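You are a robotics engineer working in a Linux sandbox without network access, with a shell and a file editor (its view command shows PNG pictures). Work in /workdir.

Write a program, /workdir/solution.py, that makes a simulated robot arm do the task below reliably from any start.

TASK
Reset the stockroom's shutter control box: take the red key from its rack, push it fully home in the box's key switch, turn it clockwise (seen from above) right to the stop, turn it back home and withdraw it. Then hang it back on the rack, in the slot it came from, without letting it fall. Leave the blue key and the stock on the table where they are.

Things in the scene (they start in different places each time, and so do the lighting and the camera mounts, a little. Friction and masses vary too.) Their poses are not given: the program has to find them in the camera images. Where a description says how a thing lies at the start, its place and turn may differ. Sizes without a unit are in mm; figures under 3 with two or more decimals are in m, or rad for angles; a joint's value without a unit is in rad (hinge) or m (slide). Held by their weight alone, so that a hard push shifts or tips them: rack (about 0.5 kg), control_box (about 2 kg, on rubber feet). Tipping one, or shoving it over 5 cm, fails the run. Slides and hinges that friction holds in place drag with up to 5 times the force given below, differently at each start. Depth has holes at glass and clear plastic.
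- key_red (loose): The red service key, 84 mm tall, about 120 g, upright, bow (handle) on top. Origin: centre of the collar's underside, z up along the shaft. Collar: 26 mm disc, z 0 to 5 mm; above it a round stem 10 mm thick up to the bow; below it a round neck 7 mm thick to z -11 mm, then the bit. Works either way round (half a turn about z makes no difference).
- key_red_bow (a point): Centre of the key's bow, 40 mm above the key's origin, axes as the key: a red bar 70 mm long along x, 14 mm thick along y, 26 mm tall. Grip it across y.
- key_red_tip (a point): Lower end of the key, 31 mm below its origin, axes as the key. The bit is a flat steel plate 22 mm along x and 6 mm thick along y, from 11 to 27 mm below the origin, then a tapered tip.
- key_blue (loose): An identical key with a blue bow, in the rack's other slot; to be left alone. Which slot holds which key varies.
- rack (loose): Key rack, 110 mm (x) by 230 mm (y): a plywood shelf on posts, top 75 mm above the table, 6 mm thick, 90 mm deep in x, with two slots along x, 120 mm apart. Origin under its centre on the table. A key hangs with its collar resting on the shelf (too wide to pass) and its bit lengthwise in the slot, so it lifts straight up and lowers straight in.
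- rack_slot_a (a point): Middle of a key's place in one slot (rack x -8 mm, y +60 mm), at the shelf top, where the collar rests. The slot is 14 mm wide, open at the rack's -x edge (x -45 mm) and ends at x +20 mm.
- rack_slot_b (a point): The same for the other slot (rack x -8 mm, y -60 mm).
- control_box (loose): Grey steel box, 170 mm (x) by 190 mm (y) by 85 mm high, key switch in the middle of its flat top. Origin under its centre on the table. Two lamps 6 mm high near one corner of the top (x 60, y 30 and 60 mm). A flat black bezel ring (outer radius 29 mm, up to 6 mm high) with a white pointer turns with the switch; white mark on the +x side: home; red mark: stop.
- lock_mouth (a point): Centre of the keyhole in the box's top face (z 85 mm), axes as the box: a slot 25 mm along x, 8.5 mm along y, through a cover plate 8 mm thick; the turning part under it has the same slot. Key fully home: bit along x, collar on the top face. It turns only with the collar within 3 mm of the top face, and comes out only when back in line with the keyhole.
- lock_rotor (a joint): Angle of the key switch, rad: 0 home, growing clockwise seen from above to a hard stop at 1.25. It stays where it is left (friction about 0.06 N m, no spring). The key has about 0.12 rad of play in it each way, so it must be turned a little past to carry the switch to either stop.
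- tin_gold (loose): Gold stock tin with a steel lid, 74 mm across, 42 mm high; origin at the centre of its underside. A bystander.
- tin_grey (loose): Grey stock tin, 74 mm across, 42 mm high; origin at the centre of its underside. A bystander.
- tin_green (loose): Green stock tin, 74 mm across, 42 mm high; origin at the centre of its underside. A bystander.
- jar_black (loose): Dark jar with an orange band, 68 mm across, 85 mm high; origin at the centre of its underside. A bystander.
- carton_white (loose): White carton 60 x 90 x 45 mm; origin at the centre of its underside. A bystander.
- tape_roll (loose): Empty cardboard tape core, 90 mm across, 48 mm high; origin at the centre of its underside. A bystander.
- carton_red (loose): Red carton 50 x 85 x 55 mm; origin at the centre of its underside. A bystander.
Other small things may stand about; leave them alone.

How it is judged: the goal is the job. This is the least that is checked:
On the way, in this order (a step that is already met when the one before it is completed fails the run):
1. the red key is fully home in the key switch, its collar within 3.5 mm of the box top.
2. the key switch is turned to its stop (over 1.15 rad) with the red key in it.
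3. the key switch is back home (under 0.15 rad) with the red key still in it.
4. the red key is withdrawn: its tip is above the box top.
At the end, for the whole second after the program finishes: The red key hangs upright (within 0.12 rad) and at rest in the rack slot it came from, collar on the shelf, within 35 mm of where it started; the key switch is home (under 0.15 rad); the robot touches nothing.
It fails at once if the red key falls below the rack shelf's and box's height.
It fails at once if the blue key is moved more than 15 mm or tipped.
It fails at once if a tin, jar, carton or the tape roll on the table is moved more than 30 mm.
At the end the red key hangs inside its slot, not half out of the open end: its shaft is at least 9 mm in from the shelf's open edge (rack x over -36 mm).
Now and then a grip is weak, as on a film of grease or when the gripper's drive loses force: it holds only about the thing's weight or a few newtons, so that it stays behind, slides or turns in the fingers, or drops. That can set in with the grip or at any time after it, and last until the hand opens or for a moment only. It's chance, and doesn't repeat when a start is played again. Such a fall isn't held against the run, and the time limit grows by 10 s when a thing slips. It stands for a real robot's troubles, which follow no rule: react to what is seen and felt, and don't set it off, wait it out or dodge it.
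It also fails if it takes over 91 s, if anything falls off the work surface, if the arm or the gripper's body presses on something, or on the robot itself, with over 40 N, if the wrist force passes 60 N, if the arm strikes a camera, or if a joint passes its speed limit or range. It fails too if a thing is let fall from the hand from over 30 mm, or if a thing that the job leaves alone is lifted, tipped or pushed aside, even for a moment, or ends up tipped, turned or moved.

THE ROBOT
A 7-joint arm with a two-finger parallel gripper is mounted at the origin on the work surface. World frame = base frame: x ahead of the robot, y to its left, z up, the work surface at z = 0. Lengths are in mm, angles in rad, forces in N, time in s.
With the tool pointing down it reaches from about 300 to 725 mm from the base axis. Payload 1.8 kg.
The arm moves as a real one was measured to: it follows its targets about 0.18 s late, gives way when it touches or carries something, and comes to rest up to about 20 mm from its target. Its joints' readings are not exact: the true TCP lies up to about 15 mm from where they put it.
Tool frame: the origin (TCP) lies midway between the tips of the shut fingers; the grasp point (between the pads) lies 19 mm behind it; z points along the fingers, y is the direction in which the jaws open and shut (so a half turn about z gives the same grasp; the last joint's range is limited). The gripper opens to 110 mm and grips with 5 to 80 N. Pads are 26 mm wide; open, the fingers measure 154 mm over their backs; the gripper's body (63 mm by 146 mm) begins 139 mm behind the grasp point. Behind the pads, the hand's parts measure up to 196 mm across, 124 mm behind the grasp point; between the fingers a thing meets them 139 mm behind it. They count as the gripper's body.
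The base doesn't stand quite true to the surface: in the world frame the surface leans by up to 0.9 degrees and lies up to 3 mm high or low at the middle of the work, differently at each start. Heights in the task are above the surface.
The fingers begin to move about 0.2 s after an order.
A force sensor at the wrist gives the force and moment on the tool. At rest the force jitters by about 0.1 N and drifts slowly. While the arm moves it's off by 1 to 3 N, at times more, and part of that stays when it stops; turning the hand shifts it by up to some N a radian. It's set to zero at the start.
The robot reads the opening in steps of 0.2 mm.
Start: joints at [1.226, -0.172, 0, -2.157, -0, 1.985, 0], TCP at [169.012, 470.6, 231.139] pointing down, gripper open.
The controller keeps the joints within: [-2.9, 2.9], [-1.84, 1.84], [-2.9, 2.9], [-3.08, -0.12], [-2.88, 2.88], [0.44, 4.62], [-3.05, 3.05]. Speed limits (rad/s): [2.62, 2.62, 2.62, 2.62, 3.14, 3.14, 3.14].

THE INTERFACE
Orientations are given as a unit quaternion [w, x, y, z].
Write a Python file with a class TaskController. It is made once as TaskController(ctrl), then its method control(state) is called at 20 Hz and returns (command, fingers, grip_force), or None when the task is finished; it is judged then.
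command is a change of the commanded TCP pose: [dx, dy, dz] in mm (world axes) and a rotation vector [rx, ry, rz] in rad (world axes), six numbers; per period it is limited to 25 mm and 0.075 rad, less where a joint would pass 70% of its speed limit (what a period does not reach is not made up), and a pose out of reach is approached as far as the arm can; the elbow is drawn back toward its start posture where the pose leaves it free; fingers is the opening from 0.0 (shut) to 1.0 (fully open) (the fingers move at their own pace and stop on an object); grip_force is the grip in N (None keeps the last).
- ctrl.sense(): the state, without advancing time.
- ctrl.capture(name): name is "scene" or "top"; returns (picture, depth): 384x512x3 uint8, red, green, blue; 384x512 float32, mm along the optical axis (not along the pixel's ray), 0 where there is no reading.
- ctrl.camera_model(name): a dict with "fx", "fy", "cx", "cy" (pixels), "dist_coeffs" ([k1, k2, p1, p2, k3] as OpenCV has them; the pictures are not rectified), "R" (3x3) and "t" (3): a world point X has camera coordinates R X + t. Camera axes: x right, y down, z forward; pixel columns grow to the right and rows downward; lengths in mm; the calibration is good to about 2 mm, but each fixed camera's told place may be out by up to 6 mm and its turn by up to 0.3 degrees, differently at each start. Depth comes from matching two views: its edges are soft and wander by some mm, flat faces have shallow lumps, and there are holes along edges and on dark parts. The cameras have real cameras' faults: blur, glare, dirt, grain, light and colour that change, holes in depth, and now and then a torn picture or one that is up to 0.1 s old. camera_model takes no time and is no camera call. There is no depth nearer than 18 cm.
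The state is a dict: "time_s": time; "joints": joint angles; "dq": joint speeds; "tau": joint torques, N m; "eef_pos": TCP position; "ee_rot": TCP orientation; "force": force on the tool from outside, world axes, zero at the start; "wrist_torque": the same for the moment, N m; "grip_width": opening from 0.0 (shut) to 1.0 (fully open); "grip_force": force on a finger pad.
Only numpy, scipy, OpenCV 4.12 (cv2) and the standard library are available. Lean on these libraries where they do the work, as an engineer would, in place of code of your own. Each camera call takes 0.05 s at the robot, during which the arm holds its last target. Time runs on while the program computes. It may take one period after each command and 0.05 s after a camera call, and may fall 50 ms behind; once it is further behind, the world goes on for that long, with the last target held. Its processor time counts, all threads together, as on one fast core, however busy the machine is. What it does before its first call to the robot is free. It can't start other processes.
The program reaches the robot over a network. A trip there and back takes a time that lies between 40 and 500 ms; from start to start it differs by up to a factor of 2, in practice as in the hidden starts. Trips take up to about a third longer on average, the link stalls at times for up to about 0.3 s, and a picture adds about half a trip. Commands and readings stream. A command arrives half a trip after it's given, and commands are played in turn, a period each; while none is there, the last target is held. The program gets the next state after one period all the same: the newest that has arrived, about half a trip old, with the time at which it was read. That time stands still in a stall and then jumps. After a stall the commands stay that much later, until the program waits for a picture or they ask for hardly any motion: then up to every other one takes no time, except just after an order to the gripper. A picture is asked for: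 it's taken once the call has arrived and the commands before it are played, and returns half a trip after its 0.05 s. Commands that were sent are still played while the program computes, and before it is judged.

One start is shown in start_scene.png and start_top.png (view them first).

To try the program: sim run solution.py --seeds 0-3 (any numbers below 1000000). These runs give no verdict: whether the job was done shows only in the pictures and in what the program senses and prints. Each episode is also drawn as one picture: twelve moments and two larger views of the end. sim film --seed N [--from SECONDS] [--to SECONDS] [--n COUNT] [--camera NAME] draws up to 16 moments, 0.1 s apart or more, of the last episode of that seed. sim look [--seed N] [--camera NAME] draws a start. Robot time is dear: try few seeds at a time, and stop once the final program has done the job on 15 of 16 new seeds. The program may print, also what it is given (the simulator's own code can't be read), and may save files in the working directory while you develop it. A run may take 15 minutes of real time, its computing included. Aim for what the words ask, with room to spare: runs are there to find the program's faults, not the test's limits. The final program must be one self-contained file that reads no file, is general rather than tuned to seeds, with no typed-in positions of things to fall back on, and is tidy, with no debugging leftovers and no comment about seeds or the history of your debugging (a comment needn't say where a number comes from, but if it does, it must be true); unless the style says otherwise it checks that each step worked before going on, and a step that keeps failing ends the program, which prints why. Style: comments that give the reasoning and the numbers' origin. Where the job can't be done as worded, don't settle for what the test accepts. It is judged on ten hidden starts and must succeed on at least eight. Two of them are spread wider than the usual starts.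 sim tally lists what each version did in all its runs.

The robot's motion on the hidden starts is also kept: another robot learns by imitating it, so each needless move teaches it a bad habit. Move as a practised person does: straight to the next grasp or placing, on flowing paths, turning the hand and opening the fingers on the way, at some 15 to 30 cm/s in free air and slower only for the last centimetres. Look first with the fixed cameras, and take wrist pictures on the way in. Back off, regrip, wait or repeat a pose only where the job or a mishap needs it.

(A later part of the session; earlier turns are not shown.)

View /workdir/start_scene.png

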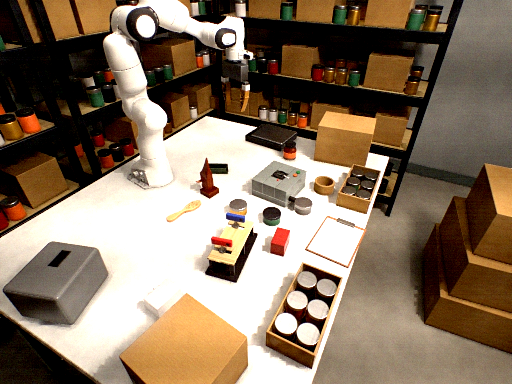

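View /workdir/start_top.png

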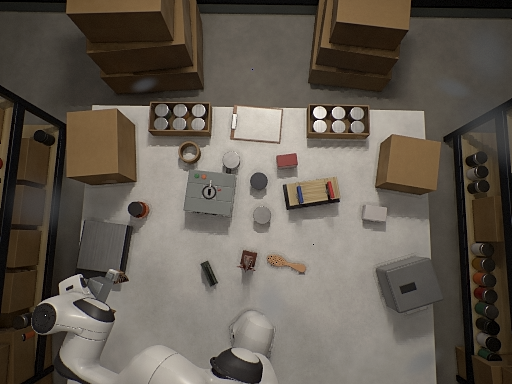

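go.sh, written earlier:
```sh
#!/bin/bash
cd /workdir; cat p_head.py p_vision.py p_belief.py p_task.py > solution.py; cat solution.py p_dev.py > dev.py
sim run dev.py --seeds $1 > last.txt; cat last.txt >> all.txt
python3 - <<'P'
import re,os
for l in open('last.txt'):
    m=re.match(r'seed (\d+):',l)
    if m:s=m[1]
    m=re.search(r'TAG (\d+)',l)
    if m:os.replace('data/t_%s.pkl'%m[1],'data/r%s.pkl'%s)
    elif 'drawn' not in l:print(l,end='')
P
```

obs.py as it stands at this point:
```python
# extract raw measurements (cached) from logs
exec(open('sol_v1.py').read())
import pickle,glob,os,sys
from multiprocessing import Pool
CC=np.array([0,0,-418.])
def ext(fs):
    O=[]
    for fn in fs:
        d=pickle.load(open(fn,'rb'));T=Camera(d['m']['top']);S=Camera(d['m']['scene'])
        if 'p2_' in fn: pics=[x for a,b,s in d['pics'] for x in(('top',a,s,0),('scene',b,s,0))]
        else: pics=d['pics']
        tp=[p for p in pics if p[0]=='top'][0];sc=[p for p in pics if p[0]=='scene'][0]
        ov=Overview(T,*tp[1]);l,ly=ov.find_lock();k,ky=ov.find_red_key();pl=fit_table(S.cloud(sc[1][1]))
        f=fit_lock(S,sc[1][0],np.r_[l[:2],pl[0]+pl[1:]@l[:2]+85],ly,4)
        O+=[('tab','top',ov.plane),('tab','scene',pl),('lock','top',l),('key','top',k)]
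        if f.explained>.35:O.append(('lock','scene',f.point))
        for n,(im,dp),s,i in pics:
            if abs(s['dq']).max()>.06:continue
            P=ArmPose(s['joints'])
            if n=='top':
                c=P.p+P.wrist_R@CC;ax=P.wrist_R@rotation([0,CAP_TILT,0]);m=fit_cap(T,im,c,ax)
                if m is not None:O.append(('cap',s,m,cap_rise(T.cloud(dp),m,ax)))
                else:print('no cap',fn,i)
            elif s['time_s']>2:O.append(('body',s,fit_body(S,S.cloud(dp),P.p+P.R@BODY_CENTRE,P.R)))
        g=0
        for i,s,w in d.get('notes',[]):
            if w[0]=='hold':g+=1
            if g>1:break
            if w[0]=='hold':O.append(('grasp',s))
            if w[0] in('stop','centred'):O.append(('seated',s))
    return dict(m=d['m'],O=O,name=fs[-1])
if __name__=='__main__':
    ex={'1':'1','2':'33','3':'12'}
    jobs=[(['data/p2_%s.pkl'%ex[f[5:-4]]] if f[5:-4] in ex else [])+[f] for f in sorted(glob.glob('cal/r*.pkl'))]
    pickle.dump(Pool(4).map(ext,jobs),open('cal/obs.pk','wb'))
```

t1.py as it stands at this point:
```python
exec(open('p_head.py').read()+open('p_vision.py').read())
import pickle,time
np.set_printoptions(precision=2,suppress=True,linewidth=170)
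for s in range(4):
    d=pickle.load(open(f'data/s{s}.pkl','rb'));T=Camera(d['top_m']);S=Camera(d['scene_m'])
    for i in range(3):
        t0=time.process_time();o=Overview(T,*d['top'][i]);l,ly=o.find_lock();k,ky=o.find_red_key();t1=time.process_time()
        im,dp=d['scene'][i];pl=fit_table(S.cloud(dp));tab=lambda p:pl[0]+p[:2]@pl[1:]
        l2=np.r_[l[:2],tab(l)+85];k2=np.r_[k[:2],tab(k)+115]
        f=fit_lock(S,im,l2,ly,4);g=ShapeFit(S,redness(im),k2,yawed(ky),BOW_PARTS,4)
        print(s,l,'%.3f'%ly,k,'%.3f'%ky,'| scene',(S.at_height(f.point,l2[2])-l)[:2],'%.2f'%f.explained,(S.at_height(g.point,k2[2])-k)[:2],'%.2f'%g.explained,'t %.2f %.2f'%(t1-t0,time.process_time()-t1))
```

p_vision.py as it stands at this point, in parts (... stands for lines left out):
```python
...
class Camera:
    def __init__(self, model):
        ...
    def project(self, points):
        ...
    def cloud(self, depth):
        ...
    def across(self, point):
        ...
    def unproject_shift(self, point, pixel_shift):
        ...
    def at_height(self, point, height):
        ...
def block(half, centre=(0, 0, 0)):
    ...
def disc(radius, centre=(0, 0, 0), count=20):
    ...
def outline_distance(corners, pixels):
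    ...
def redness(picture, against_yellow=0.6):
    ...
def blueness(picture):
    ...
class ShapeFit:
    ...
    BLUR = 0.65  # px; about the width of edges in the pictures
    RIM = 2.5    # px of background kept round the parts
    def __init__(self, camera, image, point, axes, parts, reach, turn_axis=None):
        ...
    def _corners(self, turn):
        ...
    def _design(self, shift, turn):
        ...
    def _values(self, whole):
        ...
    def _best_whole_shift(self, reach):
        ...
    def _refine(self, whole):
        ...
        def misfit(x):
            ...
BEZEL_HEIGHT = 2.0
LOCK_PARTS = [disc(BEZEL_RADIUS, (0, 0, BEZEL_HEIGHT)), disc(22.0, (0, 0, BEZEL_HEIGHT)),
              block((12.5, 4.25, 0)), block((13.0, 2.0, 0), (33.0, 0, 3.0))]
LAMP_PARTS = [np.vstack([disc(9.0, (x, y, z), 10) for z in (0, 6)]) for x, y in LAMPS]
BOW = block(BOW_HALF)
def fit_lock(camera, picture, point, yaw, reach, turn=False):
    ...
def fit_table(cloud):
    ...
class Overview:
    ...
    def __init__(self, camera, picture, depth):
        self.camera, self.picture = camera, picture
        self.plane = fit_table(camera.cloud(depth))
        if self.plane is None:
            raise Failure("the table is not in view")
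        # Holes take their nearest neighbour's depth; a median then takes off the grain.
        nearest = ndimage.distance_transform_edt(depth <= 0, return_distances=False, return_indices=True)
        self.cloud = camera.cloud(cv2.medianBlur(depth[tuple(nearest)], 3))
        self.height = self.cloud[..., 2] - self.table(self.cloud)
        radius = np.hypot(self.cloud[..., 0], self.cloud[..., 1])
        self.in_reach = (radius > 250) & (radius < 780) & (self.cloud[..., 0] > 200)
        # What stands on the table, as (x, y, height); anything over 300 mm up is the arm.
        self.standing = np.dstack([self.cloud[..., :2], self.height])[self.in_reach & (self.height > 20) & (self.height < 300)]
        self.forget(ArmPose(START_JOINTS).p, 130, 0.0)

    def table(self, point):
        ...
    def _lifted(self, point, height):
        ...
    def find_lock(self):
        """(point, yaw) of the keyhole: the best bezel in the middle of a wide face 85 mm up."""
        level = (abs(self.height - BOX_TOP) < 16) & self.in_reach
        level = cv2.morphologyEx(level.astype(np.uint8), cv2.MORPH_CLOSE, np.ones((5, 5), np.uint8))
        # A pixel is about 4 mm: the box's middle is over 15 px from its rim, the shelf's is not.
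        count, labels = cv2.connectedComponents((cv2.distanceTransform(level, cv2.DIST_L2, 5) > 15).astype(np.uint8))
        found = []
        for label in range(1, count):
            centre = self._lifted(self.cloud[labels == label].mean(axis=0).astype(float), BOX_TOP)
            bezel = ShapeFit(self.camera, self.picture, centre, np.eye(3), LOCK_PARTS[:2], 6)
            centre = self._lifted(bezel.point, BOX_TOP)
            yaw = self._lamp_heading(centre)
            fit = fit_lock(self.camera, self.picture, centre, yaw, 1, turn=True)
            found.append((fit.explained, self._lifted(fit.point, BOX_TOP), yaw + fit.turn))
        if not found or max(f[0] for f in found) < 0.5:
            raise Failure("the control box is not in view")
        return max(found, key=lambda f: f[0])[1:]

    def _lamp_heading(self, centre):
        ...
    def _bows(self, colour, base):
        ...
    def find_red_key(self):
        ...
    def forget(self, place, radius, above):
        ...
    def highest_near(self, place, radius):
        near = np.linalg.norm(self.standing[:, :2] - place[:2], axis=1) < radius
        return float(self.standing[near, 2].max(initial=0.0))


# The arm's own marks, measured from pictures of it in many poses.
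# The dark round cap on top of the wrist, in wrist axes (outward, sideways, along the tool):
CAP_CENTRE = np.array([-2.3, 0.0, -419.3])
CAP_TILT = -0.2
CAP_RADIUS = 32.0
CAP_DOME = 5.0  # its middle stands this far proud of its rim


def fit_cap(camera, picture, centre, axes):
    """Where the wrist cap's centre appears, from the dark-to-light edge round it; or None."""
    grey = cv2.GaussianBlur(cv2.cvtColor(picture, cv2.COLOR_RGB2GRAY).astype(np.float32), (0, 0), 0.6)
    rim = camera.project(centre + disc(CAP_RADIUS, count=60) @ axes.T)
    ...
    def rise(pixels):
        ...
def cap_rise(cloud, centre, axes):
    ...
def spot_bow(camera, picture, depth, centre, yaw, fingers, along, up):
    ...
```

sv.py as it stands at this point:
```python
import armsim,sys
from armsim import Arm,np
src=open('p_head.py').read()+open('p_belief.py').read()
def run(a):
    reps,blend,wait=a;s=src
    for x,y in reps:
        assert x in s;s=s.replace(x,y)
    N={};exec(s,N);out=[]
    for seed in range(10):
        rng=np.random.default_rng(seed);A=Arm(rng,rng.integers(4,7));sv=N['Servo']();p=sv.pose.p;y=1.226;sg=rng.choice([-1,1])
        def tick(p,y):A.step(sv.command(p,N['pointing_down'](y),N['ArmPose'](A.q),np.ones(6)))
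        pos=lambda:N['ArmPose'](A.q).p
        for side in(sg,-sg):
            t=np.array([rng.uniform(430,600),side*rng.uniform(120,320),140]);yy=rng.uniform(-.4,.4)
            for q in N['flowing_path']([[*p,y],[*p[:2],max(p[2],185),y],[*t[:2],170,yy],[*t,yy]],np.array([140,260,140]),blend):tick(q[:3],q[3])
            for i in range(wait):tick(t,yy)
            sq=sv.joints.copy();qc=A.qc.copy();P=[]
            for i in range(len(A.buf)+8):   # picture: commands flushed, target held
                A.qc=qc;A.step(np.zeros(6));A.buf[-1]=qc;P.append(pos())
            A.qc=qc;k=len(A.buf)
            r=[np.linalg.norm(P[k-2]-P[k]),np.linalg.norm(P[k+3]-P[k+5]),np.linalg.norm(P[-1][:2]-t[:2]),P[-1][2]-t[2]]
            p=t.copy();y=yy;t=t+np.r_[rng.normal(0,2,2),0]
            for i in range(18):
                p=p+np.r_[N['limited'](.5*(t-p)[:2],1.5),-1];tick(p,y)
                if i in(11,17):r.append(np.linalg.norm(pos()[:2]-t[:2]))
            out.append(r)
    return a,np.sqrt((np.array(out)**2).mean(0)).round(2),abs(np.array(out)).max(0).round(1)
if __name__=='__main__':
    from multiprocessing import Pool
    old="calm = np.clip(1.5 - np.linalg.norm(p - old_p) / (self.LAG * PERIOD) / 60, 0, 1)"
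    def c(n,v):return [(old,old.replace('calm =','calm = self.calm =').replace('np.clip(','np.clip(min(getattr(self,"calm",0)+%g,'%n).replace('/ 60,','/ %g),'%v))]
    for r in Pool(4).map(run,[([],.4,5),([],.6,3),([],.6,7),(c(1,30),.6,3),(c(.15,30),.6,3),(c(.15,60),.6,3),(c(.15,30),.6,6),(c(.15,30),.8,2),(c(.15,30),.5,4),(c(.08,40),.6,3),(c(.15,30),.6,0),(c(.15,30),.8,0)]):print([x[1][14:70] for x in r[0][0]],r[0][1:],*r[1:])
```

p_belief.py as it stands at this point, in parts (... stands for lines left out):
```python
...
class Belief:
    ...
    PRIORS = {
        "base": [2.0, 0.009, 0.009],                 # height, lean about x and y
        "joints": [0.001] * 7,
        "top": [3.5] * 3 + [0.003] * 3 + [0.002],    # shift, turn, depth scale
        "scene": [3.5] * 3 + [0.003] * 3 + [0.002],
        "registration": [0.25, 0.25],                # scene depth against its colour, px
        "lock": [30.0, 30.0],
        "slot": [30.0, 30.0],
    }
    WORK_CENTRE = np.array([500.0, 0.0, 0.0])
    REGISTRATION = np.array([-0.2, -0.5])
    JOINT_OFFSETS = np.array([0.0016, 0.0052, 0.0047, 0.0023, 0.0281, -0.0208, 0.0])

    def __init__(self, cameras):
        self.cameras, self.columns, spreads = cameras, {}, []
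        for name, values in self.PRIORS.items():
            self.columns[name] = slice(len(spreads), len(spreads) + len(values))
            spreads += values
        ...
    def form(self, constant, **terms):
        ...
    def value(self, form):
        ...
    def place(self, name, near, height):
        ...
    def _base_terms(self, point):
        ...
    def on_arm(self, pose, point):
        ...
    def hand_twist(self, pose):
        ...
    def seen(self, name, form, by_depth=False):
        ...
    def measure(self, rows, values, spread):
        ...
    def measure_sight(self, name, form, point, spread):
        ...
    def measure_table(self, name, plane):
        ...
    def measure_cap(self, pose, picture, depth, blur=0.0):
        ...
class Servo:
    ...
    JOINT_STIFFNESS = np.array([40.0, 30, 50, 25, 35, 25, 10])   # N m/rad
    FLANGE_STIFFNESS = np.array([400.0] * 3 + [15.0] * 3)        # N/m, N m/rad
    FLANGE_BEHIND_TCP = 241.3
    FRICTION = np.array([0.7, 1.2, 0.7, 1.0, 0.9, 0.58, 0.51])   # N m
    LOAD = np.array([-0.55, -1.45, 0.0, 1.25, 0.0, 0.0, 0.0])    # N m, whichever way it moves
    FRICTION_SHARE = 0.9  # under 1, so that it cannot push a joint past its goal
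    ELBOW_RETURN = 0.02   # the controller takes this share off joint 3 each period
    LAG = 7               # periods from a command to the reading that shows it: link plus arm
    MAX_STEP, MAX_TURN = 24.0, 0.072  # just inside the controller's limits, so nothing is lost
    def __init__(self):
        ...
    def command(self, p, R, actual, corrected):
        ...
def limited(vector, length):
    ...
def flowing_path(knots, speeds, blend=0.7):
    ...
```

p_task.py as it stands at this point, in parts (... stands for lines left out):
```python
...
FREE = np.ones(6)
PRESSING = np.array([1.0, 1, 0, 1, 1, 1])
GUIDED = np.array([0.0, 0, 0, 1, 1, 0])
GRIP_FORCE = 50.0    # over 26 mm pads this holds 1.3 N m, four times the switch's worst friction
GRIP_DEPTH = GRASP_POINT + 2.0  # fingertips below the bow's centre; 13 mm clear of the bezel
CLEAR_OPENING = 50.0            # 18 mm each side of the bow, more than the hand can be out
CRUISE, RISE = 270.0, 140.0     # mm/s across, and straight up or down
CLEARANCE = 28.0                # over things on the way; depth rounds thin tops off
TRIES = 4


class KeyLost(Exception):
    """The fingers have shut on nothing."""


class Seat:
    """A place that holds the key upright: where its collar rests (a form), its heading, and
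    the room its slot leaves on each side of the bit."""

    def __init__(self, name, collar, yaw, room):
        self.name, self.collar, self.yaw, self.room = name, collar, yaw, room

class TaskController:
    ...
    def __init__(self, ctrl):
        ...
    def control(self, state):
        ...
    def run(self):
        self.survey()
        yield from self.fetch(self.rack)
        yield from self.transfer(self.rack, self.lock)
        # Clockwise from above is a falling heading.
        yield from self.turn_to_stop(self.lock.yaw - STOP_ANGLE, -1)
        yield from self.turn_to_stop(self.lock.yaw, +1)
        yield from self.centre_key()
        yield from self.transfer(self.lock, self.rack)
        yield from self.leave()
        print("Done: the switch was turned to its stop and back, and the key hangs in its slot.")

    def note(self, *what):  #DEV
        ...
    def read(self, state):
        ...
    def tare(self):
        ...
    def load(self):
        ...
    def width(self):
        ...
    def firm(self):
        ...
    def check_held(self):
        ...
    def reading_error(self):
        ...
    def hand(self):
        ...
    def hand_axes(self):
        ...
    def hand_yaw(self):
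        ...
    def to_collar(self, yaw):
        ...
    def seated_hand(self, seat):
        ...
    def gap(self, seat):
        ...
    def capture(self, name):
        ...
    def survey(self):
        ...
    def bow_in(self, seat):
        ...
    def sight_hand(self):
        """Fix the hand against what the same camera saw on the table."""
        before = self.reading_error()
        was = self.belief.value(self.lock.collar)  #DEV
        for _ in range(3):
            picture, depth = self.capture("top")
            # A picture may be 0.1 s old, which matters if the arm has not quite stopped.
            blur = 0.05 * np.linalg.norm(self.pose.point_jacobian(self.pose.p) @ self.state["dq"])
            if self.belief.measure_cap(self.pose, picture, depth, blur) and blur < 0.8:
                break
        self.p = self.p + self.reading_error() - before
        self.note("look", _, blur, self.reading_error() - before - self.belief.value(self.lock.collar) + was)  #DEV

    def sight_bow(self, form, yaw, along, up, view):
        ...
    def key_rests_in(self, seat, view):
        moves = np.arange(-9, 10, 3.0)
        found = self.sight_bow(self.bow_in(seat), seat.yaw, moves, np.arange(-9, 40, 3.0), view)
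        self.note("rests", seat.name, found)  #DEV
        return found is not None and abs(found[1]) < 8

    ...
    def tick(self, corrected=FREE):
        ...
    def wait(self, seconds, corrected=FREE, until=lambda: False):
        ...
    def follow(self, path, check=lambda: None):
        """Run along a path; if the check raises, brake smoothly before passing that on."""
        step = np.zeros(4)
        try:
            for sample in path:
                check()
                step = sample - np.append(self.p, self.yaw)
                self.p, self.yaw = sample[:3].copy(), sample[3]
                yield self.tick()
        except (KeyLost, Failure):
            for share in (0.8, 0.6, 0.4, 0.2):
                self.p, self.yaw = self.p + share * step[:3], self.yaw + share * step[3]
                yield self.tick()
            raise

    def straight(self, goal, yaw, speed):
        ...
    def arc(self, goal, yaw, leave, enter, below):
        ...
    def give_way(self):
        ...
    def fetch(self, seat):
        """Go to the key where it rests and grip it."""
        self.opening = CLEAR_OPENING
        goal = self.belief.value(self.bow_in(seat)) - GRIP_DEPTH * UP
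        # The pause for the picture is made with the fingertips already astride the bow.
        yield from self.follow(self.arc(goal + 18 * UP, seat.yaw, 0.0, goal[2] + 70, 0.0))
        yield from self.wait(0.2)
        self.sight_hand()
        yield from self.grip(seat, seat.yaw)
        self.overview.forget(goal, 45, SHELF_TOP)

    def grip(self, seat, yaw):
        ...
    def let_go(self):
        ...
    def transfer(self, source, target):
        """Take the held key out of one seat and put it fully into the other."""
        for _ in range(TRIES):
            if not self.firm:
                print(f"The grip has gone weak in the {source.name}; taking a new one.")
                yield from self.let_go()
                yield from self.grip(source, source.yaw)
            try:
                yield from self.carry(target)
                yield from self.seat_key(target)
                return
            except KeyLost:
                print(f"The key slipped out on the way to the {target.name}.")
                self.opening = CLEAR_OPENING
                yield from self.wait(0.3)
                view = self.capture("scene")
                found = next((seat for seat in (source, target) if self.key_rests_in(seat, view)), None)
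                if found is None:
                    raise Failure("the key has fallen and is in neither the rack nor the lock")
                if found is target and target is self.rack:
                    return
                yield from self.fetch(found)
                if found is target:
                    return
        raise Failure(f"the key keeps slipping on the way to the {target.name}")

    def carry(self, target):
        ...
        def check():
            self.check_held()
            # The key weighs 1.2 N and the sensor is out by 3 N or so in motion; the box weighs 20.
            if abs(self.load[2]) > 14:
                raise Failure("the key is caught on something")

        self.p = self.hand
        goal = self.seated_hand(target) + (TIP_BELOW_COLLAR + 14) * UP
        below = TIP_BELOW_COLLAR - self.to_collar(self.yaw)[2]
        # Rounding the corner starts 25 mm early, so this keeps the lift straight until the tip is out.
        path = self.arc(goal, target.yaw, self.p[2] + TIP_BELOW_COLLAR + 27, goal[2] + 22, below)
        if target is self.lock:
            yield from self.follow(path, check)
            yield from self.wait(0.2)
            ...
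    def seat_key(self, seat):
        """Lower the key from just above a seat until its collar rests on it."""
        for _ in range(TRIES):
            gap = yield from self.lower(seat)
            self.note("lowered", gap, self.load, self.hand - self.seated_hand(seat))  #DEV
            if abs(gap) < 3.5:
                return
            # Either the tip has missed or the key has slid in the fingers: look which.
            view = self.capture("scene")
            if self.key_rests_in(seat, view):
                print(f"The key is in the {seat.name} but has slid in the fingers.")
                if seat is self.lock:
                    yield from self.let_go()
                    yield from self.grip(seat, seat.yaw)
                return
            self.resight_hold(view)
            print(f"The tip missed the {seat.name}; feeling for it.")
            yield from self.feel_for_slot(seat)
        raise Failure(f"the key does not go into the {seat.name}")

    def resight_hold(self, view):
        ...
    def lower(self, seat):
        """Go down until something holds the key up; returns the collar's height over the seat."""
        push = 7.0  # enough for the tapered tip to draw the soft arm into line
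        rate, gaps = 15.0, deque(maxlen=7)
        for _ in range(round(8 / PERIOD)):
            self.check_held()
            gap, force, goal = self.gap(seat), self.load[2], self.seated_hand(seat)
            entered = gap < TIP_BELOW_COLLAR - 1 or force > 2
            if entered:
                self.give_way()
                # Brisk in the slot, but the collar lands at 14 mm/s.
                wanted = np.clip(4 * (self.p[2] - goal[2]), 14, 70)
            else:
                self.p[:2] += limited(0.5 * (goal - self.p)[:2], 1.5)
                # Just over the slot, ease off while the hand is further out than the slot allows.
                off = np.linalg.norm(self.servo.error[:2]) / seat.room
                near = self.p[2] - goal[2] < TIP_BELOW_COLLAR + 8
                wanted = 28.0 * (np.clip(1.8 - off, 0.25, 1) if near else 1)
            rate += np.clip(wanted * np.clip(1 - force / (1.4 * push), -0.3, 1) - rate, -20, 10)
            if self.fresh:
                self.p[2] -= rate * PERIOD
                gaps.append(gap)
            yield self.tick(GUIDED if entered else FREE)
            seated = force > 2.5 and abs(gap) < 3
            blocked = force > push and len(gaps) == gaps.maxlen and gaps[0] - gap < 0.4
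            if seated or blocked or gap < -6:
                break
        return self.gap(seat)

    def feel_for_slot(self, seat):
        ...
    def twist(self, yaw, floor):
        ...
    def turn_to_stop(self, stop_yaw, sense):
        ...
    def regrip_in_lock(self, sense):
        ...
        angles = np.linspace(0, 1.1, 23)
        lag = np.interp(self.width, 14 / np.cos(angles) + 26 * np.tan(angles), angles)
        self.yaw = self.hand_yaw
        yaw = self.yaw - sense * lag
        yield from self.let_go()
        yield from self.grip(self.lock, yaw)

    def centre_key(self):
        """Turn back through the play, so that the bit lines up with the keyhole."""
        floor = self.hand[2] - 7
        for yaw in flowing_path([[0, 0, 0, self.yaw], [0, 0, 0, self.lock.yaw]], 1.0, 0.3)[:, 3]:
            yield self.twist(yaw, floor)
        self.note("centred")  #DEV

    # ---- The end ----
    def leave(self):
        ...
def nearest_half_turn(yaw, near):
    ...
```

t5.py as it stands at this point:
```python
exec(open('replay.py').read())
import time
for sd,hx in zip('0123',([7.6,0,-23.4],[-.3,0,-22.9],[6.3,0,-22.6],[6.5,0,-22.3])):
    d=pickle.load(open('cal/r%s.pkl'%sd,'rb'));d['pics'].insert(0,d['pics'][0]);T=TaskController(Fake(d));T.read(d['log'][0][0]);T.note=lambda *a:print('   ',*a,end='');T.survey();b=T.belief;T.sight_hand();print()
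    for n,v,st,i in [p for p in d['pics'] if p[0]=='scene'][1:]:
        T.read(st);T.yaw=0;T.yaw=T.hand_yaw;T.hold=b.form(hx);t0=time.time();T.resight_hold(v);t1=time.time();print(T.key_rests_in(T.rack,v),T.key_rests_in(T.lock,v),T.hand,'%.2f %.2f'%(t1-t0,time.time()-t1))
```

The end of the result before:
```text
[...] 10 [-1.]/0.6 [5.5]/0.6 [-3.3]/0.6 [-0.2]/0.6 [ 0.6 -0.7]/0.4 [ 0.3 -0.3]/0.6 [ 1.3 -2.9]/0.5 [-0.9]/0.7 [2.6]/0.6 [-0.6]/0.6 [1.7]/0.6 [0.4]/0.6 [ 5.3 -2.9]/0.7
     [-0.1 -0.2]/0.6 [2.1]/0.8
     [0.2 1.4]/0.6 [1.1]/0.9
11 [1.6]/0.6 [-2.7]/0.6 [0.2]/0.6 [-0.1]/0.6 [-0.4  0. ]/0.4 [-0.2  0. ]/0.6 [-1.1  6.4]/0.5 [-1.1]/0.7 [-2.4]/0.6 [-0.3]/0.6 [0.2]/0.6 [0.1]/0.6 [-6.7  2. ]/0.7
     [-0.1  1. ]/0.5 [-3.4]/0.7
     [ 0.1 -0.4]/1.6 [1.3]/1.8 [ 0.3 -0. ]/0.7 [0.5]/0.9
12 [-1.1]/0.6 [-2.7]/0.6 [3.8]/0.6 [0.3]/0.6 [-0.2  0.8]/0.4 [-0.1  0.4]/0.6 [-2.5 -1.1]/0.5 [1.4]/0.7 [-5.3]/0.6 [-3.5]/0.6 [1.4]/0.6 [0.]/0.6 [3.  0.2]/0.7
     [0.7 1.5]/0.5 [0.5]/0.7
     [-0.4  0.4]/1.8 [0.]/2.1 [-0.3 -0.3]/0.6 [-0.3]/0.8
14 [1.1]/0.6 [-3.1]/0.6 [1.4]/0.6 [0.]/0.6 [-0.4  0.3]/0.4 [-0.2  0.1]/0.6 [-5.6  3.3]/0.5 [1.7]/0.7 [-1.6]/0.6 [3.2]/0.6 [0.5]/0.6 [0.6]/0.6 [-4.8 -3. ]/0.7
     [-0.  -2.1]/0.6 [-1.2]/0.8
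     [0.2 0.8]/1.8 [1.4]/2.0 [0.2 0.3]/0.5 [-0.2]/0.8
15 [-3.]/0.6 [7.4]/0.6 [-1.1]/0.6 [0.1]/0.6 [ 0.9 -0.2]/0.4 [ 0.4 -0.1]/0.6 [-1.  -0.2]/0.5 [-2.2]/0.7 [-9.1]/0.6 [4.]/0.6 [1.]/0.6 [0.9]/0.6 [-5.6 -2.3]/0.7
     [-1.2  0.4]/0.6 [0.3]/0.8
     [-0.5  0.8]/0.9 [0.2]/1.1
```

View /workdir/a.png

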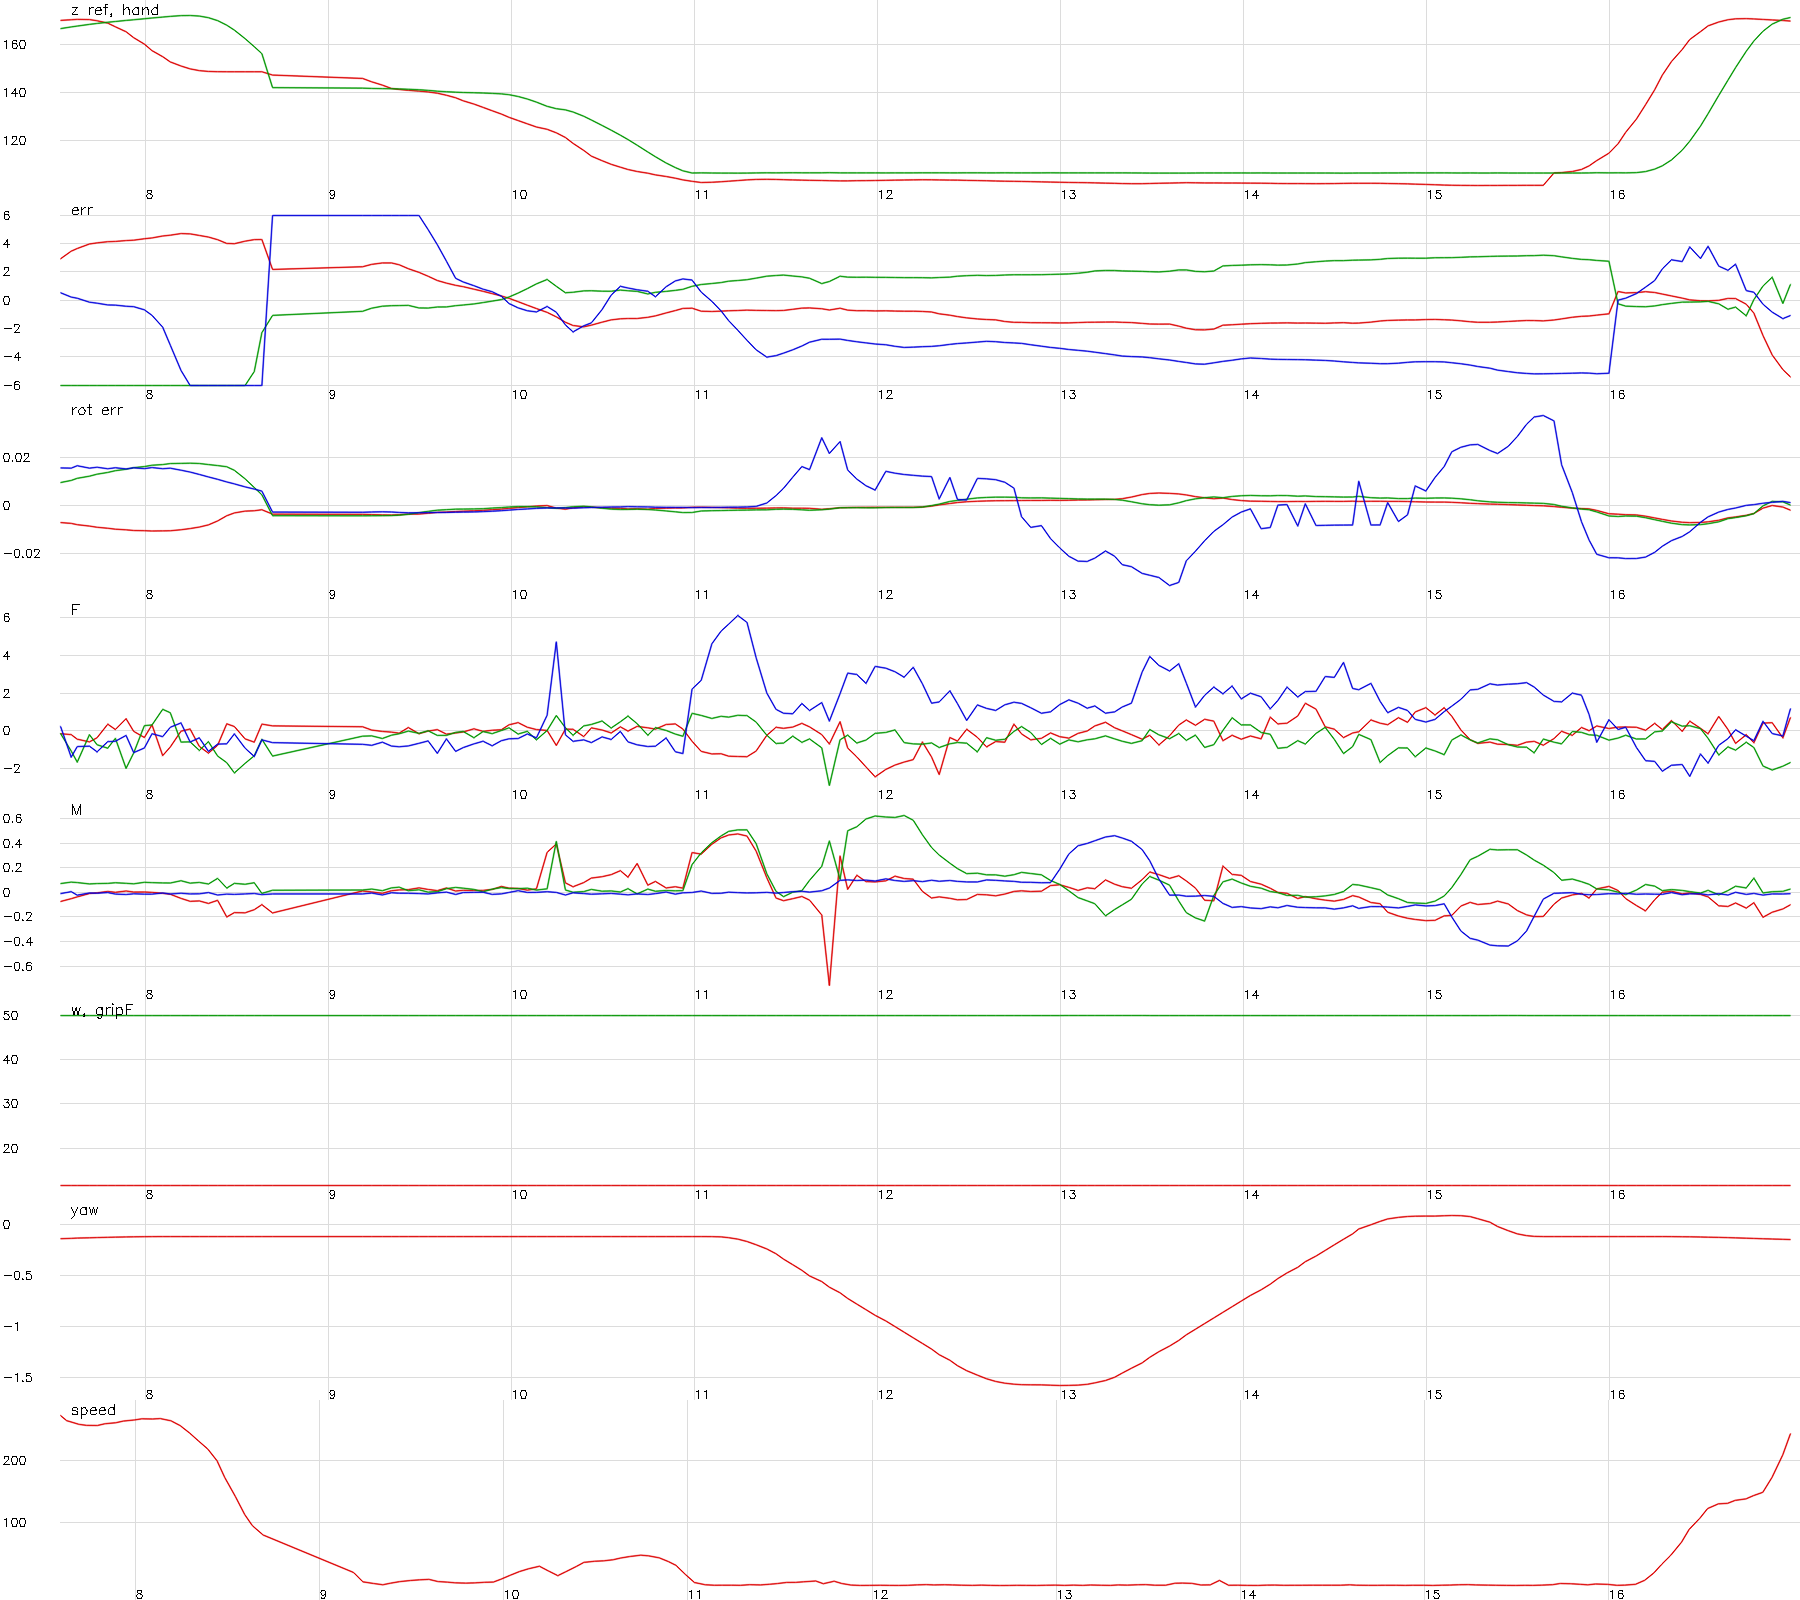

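```bash
cd /workdir; export OMP_NUM_THREADS=1 OPENBLAS_NUM_THREADS=1; for s in $(seq 4 15); do cp data/r$s.pkl cal/; done; sed -i 's/>.06:continue/>.03:continue/' obs.py; python3 obs.py; python3 - <<'E'
exec(open('batch.py').read().split("if __name__")[0])
fit(.0007,show=True,sreg=.15,sfl=.5)
for q in(1e-5,.001,.002):fit(q,sreg=.15,sfl=.5)
fit(.0007,sreg=.15,sfl=.5,capy=5);fit(.0007,sreg=.15,sfl=.5,kx=3);fit(.0007,sreg=.15,sfl=.5,ssc=.003);fit(.0007,sreg=.3,sfl=.5);fit(.0007,sreg=.15,sfl=.5,sag2=1e-3,sag4=1e-3)
E
```

```text
0.0007 0.15 0.5 0.002 {} logev -1097.6 {'capx': '-2.15+-0.78', 'capy': '0.0951+-0.3', 'capz': '-0.738+-1.2', 'dome': '-0.401+-0.8', 'bx': '-0.308+-0.8', 'by': '0.764+-0.94', 'bxr': '0.763+-2', 'byr': '-0.959+-1.6', 'du': '-0.217+-0.25', 'dv': '-0.323+-0.13', 'sag2': '-9.51e-14+-1e-09', 'sag4': '1.17e-14+-1e-09', 'tz': '0+-1e-06', 'tu': '-6.94e-12+-1e-06', 'tv': '-1.19e-12+-1e-06', 'kx': '2.68e-12+-1e-06', 'ts': '-1.25e-15+-1e-09', 'ss': '3.09e-15+-1e-09', 'q0': '0.00169+-0.0014', 'q1': '0.00537+-0.00093', 'q2': '0.00484+-0.0013', 'q3': '0.00283+-0.0021', 'q4': '0.0269+-0.0014', 'q5': '-0.0182+-0.0034', 'q6': '1.27e-16+-0.02'}
cal/r0.pkl cam [ 4.5 -1.   2.3] [ 2.4 -0.4 -2.7  1.2] [-1.9 -2.   2.1] [ 4.4  1.3 -0.9 -0.2] q [-0.4  0.4 -0.2 -0.1  0.1 -0.2] [ 7.1 -0.  -1.4  0.1  0.   0.1 -0. ]
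cal/r1.pkl cam [-2.2  2.4 -0.7] [ 5.7  1.3  0.8 -3.5] [ 0.9 -2.7 -1.8] [ 2.8 -2.4  0.4  0.8] q [ 0.   0.   0.  -0.4  0.1 -0.3] [-0.7  0.1 -0.8 -0.1 -0.1  0.   0.1]
cal/r10.pkl cam [ 2.1 -4.1  0. ] [ 3.2  1.4 -2.8  0.2] [0.9 1.8 1.1] [ 3.1 -2.1 -1.  -0.1] q [-0.2  0.  -0.2  0.  -0.   0. ] [-1.7  0.   1.6 -0.  -0.   0.   0. ]
cal/r11.pkl cam [-2.9 -0.   1.3] [-0.6  2.9  1.5 -1.1] [-2.4 -3.9 -0.1] [-0.3  0.1  2.6 -0.4] q [-0.  -0.2 -0.   0.1 -0.1  0. ] [-0.9  0.  -0.1  0.  -0.   0.   0. ]
cal/r12.pkl cam [ 0.2  1.1 -1.4] [ 1.8 -0.7 -1.9 -0.4] [ 1.1 -0.4 -1.4] [-3.4 -3.2 -0.8  0.1] q [-0.1 -0.1 -0.1  0.2  0.   0.2] [-2.1  0.  -0.3 -0.   0.   0.   0. ]
cal/r13.pkl cam [1.3 2.8 3.1] [ 0.1 -2.8 -0.2 -0.1] [-1.8  5.  -2.3] [-1.8  0.5 -0.2  3. ] q [ 0.2 -0.   0.2  0.1 -0.   0.1] [-1.4  0.  -0.6  0.   0.1  0.   0. ]
cal/r14.pkl cam [-2.   5.1  1.8] [-0.7  0.5  1.6  0.7] [-1.9  1.2  0.2] [ 3.  -0.1  1.1  0.7] q [ 0.2 -0.1  0.2  0.2  0.1  0.1] [ 0.1  0.   0.3 -0.   0.   0.   0. ]
cal/r15.pkl cam [ 2.9 -1.1  2.4] [ 2.8  2.6  0.9 -1. ] [-3.2 -0.9 -6.1] [ 5.8 -3.7  1.6  2. ] q [-0. -0. -0.  0.  0. -0.] [-0.4 -0.   1.4 -0.   0.   0.   0. ]
cal/r2.pkl cam [3.7 0.8 4.2] [ 0.1 -2.4 -0.1 -3. ] [-1.   0.8 -1.1] [ 3.7 -1.   0.8  0.3] q [ 0.  -0.1 -0.   0.1  0.1 -0. ] [ 5.8 -0.1 -0.5 -0.  -0.  -0.   0.1]
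cal/r3.pkl cam [2.3 1.2 3.8] [-4.3  1.2 -0.   0.6] [-2.1  3.5 -0.9] [-3.4 -1.9  1.1 -0.8] q [ 0.1 -0.4  0.  -0.3  0.  -0.3] [ 5.9 -0.  -0.   0.   0.1  0.   0. ]
cal/r4.pkl cam [ 0.5  0.7 -3.3] [-0.2  3.4 -3.4  1.4] [-0.6 -0.5  2.1] [ 1.3  2.3  2.  -0.5] q [-0.1  0.4 -0.1 -0.1 -0.1 -0. ] [-1.7  0.  -2.2 -0.  -0.1 -0.1 -0. ]
cal/r5.pkl cam [ 0.3  1.2 -1.7] [-0.2  0.3 -2.8 -0.5] [-1.1  1.  -0.7] [-1.7  1.6  0.7  0.9] q [-0.1 -0.  -0.1  0.   0.   0.1] [-0.1  0.   0.  -0.   0.   0.   0. ]
cal/r6.pkl cam [-3.   2.   1.2] [-3.9 -1.   2.5  0.4] [-1.1  3.5 -0.9] [0.  0.6 0.3 2.9] q [ 0.3  0.   0.3  0.2 -0.1  0.1] [-2.1  0.  -1.4  0.  -0.1 -0.1 -0.3]
cal/r7.pkl cam [-4.1 -1.6  0.4] [-1.4 -3.1  2.9 -1.6] [ 0.1  3.9 -1.8] [ 0.3  2.  -1.4  2.1] q [ 0.2  0.   0.2 -0.1  0.   0. ] [-2.7  0.  -0.6  0.   0.1  0.   0. ]
cal/r8.pkl cam [ 1.9 -3.2  2.1] [ 0.7  0.9 -2.1  2.6] [ 3.  -0.2 -3.4] [-2.8 -3.  -1.4  0.4] q [-0.1  0.2 -0.1  0.1 -0.1  0. ] [-2.   0.  -1.8  0.   0.   0.   0. ]
cal/r9.pkl cam [6.4 2.3 1.2] [ 0.1 -0.6 -2.4 -0.8] [-2.3  1.9 -0.1] [ 3.9 -1.1  1.3  1.2] q [-0.  -0.1 -0.1  0.  -0.  -0. ] [-1.8  0.   0.   0.   0.   0.   0. ]
   body0 0.92   body1 1.35   cap0 0.23   cap1 0.19   capz 0.53   grasp 0.14   key 0.07   lock 0.15   seated 0.3   tab 0.17
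1e-05 0.15 0.5 0.002 {} logev -1096.4 {}
0.001 0.15 0.5 0.002 {} logev -1098.9 {}
0.002 0.15 0.5 0.002 {} logev -1105.7 {}
0.0007 0.15 0.5 0.002 {'capy': 5} logev -1097.3 {'capy': '2.78+-1.6'}
0.0007 0.15 0.5 0.002 {'kx': 3} logev -1099.5 {'kx': '0.258+-0.31'}
0.0007 0.15 0.5 0.003 {} logev -1099.9 {}
0.0007 0.3 0.5 0.002 {} logev -1098.6 {}
0.0007 0.15 0.5 0.002 {'sag2': 0.001, 'sag4': 0.001} logev -1099.4 {'sag2': '-7.25e-05+-2.7e-05', 'sag4': '0.000128+-9.2e-05'}
```

```bash
cd /workdir; cat > rep.py <<'E'
def rep(fn,*prs):
    s=open(fn).read()
    for a,b in prs:
        assert a in s,a;s=s.replace(a,b)
    open(fn,'w').write(s)
E
python3 - <<'E'
from rep import rep
rep('p_vision.py',("[-2.3, 0.0, -419.3]","[-2.15, 0.0, -418.7]"),("CAP_DOME = 5.0","CAP_DOME = 4.6"))
rep('p_belief.py',("[0.0016, 0.0052, 0.0047, 0.0023, 0.0281, -0.0208, 0.0]","[0.0017, 0.0054, 0.0048, 0.0028, 0.0269, -0.0182, 0.0]"),("[-0.2, -0.5]","[-0.2, -0.3]"))
rep('p_task.py',("if abs(gap) < 3.5:","if abs(gap) < HEIGHT_DOUBT:"),("abs(gap) < 3\n","abs(gap) < HEIGHT_DOUBT\n"),("gap < -6","gap < -HEIGHT_DOUBT - 2"),
("TRIES = 4\n","HEIGHT_DOUBT = 4.5              # heights from depth were up to 3 mm out against touch\nTRIES = 4\n"),
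("""            yield from self.wait(0.2)
            self.check_held()""","""            yield from self.wait(0.3)
            self.check_held()"""),
("blur < 0.8","blur < 1.2"))
E
cat > p_fault.py <<'E'

Dev=TaskController
class TaskController(Dev):
    def __init__(s,c):
        Dev.__init__(s,c);s.todo=list(FAULTS);s.slide=None;s.weak=False;s.over=False
    def carry(s,target):
        for f in s.todo:
            if f[0]=='slide' and f[1]==target.name:s.todo.remove(f);s.slide=s.hand[2]+f[2];print('INJECT',f);break
        yield from Dev.carry(s,target)
        for f in s.todo:
            if f[0]=='miss' and f[1]==target.name:s.todo.remove(f);s.hold=s.hold+s.belief.form(f[2]);print('INJECT',f);break
    def turn_to_stop(s,y,sense):
        if ('weak',sense) in s.todo:s.todo.remove(('weak',sense));s.weak=14;print('INJECT weak')
        yield from Dev.turn_to_stop(s,y,sense)
    def control(s,st):
        if s.slide is not None:
            if s.slide>0 and s.p[2]>s.slide:s.slide=-8
            elif s.slide<0:s.slide+=1
            if s.slide==0:s.slide=None
            st=dict(st,grip_width=.107,grip_force=50.)
        r=Dev.control(s,st)
        if r is None:return r
        if s.slide is not None and s.slide>0:
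            if not getattr(s,'opened',0):s.opened=1
            return r[0],.16,r[2]
        if s.weak:
            if s.weak>1:s.weak-=1
            elif r[1]>.1:s.weak=False
            else:return r[0],r[1],5.
        return r
E
cat > gof.sh <<'E'
#!/bin/bash
cd /workdir; cp p_dev.py p_dev.bak; (echo "FAULTS=$2"; cat p_fault.py) >> p_dev.py; ./go.sh $1; mv p_dev.bak p_dev.py
E
chmod +x gof.sh
./gof.sh 5 "[('slide','lock',45),('weak',-1),('slide','rack',45)]"; ./gof.sh 8 "[('slide','lock',14),('miss','lock',[0,6,0]),('weak',1),('slide','rack',14),('miss','rack',[0,8,0])]"
```

```text
seed 5: ran (37.73 s, 0.12 s of it while the program computed)
  peaks (forces smoothed over 0.04 s; joint_speed as a share of its limit): {'wrist_N': 7.1, 'joint_speed': 0.34}
  printed:
    0.72 survey [468.05 374.21  85.  ] -0.322 [456.04 -90.63  75.  ] -0.146 0.486
    4.63 look 0 0.143 [-1.42 -0.92  0.94]
    5.88 grip 11.697 50.0
    5.88 hold [  0.92  -0.38 -21.61]
    INJECT ('slide', 'lock', 45)
    The key slipped out on the way to the lock.
    7.75 rests rack [0. 0.]
    9.70 look 0 0.023 [-0.01 -0.32  0.42]
    10.97 grip 11.697 50.0
    10.97 hold [  0.74  -0.25 -20.95]
    14.59 look 0 0.844 [-0.22 -0.13 -0.23]
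    16.94 lowered 0.393 [-0.75 -0.61  3.52  0.01] [ 0.97 -0.01  0.39]
    INJECT weak
    The switch did not reach its stop; taking a new grip.
    17.80 nostop -0.245 0.164 0.3 13.439 4.027
    19.75 grip 11.697 50.012
    19.75 hold [ -0.77  -0.08 -20.02]
    21.49 stop -1.421 0.361 0.226 11.697 [ 0.02 -0.15  0.01]
    23.85 stop 0.179 0.399 0.24 11.697 [-1.02 -0.43 -0.03]
    24.35 centred
    INJECT ('slide', 'rack', 45)
    The key slipped out on the way to the rack.
    26.34 rests lock [0. 0.]
    28.32 look 0 0.661 [ 0.04  0.02 -0.09]
    29.56 grip 11.697 50.0
    29.56 hold [ -0.62  -0.24 -22.5 ]
    34.76 lowered -0.545 [-1.05  0.54  3.25  0.02] [-0.13 -0.24 -0.54]
    36.38 rests rack [0. 0.]
    Done: the switch was turned to its stop and back, and the key hangs in its slot.
1 run
seed 8: ran (28.28 s, 0.11 s of it while the program computed)
  peaks (forces smoothed over 0.04 s; joint_speed as a share of its limit): {'wrist_N': 11.6, 'joint_speed': 0.35}
  printed:
    0.62 survey [ 575.21 -211.54   85.  ] -0.103 [525.17 247.21  75.  ] 0.119 0.685
    3.94 look 0 0.087 [ 0.88 -0.79 -0.47]
    5.14 grip 11.697 49.959
    5.14 hold [  0.01  -0.23 -22.63]
    INJECT ('slide', 'lock', 14)
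    8.79 look 0 0.28 [ 0.1  -0.56  0.14]
    INJECT ('miss', 'lock', [0, 6, 0])
    10.54 lowered 19.337 [-2.44 -0.55 10.   -0.01] [ 1.83 -4.62 19.34]
    10.74 rests lock [0. 0.]
    The key is in the lock but has slid in the fingers.
    12.64 grip 11.697 49.946
    12.64 hold [ -0.77  -0.38 -24.12]
    14.75 stop -1.401 0.279 0.112 11.697 [-0.12 -0.34  0.03]
    INJECT weak
    The switch did not reach its stop; taking a new grip.
    15.79 nostop -1.165 0.005 0.3 13.688 5.001
    17.89 grip 11.697 49.949
    17.89 hold [ -2.45  -0.5  -21.82]
    19.64 stop 0.17 0.264 0.099 11.697 [-0.15  0.36 -0.19]
    20.19 centred
    INJECT ('slide', 'rack', 14)
    INJECT ('miss', 'rack', [0, 8, 0])
    24.98 lowered 16.987 [-2.08 -2.09 11.34  0.01] [ 2.3  -1.23 16.99]
    25.38 rests rack [6. 6.]
    The key is in the rack but has slid in the fingers.
    26.94 rests rack [3. 6.]
    Done: the switch was turned to its stop and back, and the key hangs in its slot.
1 run
```

```bash
cd /workdir; python3 - <<'E'
from rep import rep
rep('p_vision.py',("""        count, labels = cv2.connectedComponents((cv2.distanceTransform(level, cv2.DIST_L2, 5) > 15).astype(np.uint8))
""","""        inset = cv2.distanceTransform(level, cv2.DIST_L2, 5)
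        count, labels = cv2.connectedComponents((inset > 15).astype(np.uint8))
"""),("""            centre = self._lifted(self.cloud[labels == label].mean(axis=0).astype(float), BOX_TOP)
""","""            middle = (labels == label) & (inset > 0.85 * inset[labels == label].max())
            centre = self._lifted(self.cloud[middle].mean(axis=0).astype(float), BOX_TOP)
"""),("(radius < 780)","(radius < 830)"))
rep('p_task.py',('''class Seat:''','''class KeyCaught(Exception):
    """The key does not come out of its seat."""


class Seat:'''),
("""                self.p, self.yaw = sample[:3].copy(), sample[3]
                yield self.tick()
        except (KeyLost, Failure):""","""                self.p, self.yaw = sample[:3].copy(), sample[3]
                yield self.tick()
        except KeyLost:"""),
("if the check raises, brake smoothly before passing that on","if the check finds the key lost, brake smoothly and pass that on"),
("""            if abs(self.load[2]) > 14:
                raise Failure("the key is caught on something")""","""            if self.load[2] < -9:
                raise KeyCaught"""),
("""            except KeyLost:
                print(f"The key slipped""","""            except KeyCaught:
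                print(f"The key is caught in the {source.name}; lining it up again.")
                self.p, self.yaw = self.hand, self.hand_yaw  # stop pulling at once
                yield from self.lower(source)
                if source is self.lock:
                    yield from self.turn_home()
            except KeyLost:
                print(f"The key slipped"""),
("the key keeps slipping on the way to the","the key could not be brought to the"),
("""        yield from self.turn_to_stop(self.lock.yaw, +1)
        yield from self.centre_key()
""","        yield from self.turn_home()\n"),
('''    def centre_key(self):
        """Turn back through the play, so that the bit lines up with the keyhole."""
''','''    def turn_home(self):
        """Carry the switch to its home stop, then turn through the play to line up with the keyhole."""
        yield from self.turn_to_stop(self.lock.yaw, +1)
'''),
("""        moves = np.arange(-9, 10, 3.0)
        found = self.sight_bow(self.bow_in(seat), seat.yaw, moves, np.arange(-9, 40, 3.0), view)""","""        \"\"\"Is the key right down in this seat? Standing on its tip it would be 31 mm higher.\"\"\"
        found = self.sight_bow(self.bow_in(seat), seat.yaw, np.arange(-9, 10, 3.0), np.arange(-15, 40, 3.0), view)"""),
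("abs(found[1]) < 8","abs(found[1]) < 13"))
rep('p_fault.py',("    def control(s,st):","""    def turn_home(s):
        if ('caught',) in s.todo:
            s.todo.remove(('caught',));print('INJECT caught')
            for y in flowing_path([[0,0,0,s.yaw],[0,0,0,s.lock.yaw-.6]],1.,.3)[:,3]:yield s.twist(y,s.hand[2]-5)
        else:yield from Dev.turn_home(s)
    def control(s,st):"""))
E
./gof.sh 7 "[('miss','lock',[4,8,0]),('caught',),('miss','rack',[0,-2,0])]"
cat > t7.py <<'E'
exec(open('replay.py').read())
from multiprocessing import Pool
def one(sd):
    d=pickle.load(open('cal/r%s.pkl'%sd,'rb'));C=Camera(d['m']['top']);im,dp=d['pics'][0][1];rng=np.random.default_rng(0);f=im.astype(float)
    def go(x,dp=dp):
        try:
            o=Overview(C,np.clip(x,0,255).astype(np.uint8),dp);l,ly=o.find_lock();k,ky=o.find_red_key();return np.r_[l[:2],k[:2],ly,ky]
        except Failure as e:return str(e)
    r=go(f);out=[]
    h=dp.copy();u=C.project([*r[:2],85]).astype(int);cv2.circle(h,(int(u[0])+8,int(u[1])),12,0,-1);u=C.project([*r[2:4],120]).astype(int);cv2.circle(h,(int(u[0]),int(u[1])),7,0,-1)
    h2=dp.copy();cv2.circle(h2,(int(u[0]),int(u[1])),12,0,-1)
    for x,z in((f*.45,dp),(f*2,dp),(f*[1.2,1,.7],dp),(f*[.8,1,1.25],dp),(f+rng.normal(0,9,f.shape),dp),(cv2.GaussianBlur(f,(0,0),1.1),dp),(f*.45+130,dp),(f,h),(f,h2)):
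        q=go(x,z);out.append(q[4:11] if isinstance(q,str) else '%.1f/%.0f'%(abs(q-r)[:4].max(),1e3*abs((q-r)[4:]+np.pi/2-np.floor(((q-r)[4:]+np.pi/2)/np.pi)*np.pi-np.pi/2).max()))
    return sd,out
for sd,o in Pool(4).map(one,range(16)):print('%2d'%sd,*['%9s'%x for x in o])
E
OPENBLAS_NUM_THREADS=1 python3 t7.py
python3 - <<'E'
import pickle,numpy as np
print([round(float(np.convolve([l[0]['force'][2] for l in pickle.load(open('cal/r%d.pkl'%s,'rb'))['log']],[.5,.5]).min()),1) for s in range(16)])
E
```

```text
seed 7: ran (38.6 s, 0.12 s of it while the program computed)
  peaks (forces smoothed over 0.04 s; joint_speed as a share of its limit): {'wrist_N': 20.66, 'joint_speed': 0.35}
  printed:
    0.69 survey [508.76 241.24  85.  ] 0.22 [ 586.18 -186.77   75.  ] -0.205 0.687
    5.11 look 0 0.716 [-0.33  1.23 -0.34]
    6.36 grip 11.697 49.996
    6.36 hold [ -0.    -0.25 -22.95]
    9.83 look 0 0.541 [0.4  0.22 0.47]
    INJECT ('miss', 'lock', [4, 8, 0])
    11.07 lowered 30.725 [-1.6  -0.81  9.01  0.  ] [ 1.72  0.41 30.73]
    11.31 rests lock [ 3. 39.]
    11.31 resight [ 0. 10.]
    The tip missed the lock; feeling for it.
    21.16 lowered 10.096 [-1.1  -2.74  9.19 -0.  ] [ 4.26 -6.17 10.1 ]
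    21.58 rests lock [0. 0.]
    The key is in the lock but has slid in the fingers.
    22.88 grip 11.697 50.0
    22.88 hold [  1.08   1.07 -21.58]
    25.03 stop -1.429 0.386 0.244 11.697 [-0.14 -0.15 -0.27]
    INJECT caught
    The key is caught in the lock; lining it up again.
    30.38 stop 0.273 0.383 0.248 11.697 [-10.63  -8.32  -0.23]
    30.98 centred
    INJECT ('miss', 'rack', [0, -2, 0])
    35.73 lowered -0.63 [-1.37  0.9   3.1   0.  ] [ 0.26  0.02 -0.63]
    37.25 rests rack [ 0. -3.]
    Done: the switch was turned to its stop and back, and the key hangs in its slot.
1 run
 0     0.0/0     1.9/7     0.3/5     0.4/3     0.6/9     0.2/9     0.0/0   red key   red key
 1     0.1/7    0.3/24    0.2/12    0.3/12     1.3/7    0.4/12     0.1/7     0.0/0   red key
 2     0.1/1    1.5/16    0.6/11    1.0/11   red key    0.4/14     0.1/1   red key   red key
 3     0.0/1    0.3/18     0.2/2     0.6/3    2.3/32     0.5/7     0.0/1     0.0/0   red key
 4     0.1/1     0.9/8    0.1/12    0.2/14    0.4/10     0.5/2     0.1/1   red key   red key
 5     0.1/2    1.6/24     0.4/3     1.2/4     0.2/5   control     0.1/2  116.9/22  116.9/22
 6     0.2/2     0.4/4    0.1/10    0.4/16   red key     0.3/7     0.2/2   red key   red key
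 7     0.1/0    1.5/12     0.4/0     0.4/2    1.7/11     0.1/5     0.1/0   red key   red key
 8     0.3/5     0.0/2    0.5/11    0.6/11    1.1/42     0.1/3     0.3/5   red key   red key
 9     0.1/1   red key     0.5/8     0.8/1     0.7/2     0.1/5     0.1/1   red key   red key
10     0.1/1    0.9/20     0.1/3     0.2/6    0.4/19    0.6/11     0.1/1     0.0/0 325.9/1314
11     0.1/2    1.4/24     0.3/2     0.6/3    0.4/20     0.2/8     0.1/2   red key   red key
12     0.0/0    2.4/31     0.4/5     0.7/1    0.9/13    0.6/12     0.0/0  114.3/75  114.3/75
13     0.0/1     0.1/8    0.7/12     0.6/5     0.4/4     0.9/5     0.0/1     0.0/0   red key
14     0.0/2    0.8/13     0.2/6    0.5/13    0.9/13     0.3/2     0.0/2   red key   red key
15     0.1/1    0.2/21     0.1/3     0.3/2    0.7/10    0.6/13     0.1/1     0.0/0   red key
[-2.2, -2.3, -2.5, -2.8, -2.8, -2.6, -2.1, -2.5, -2.9, -2.6, -2.7, -2.3, -2.2, -2.6, -2.8, -2.1]
```

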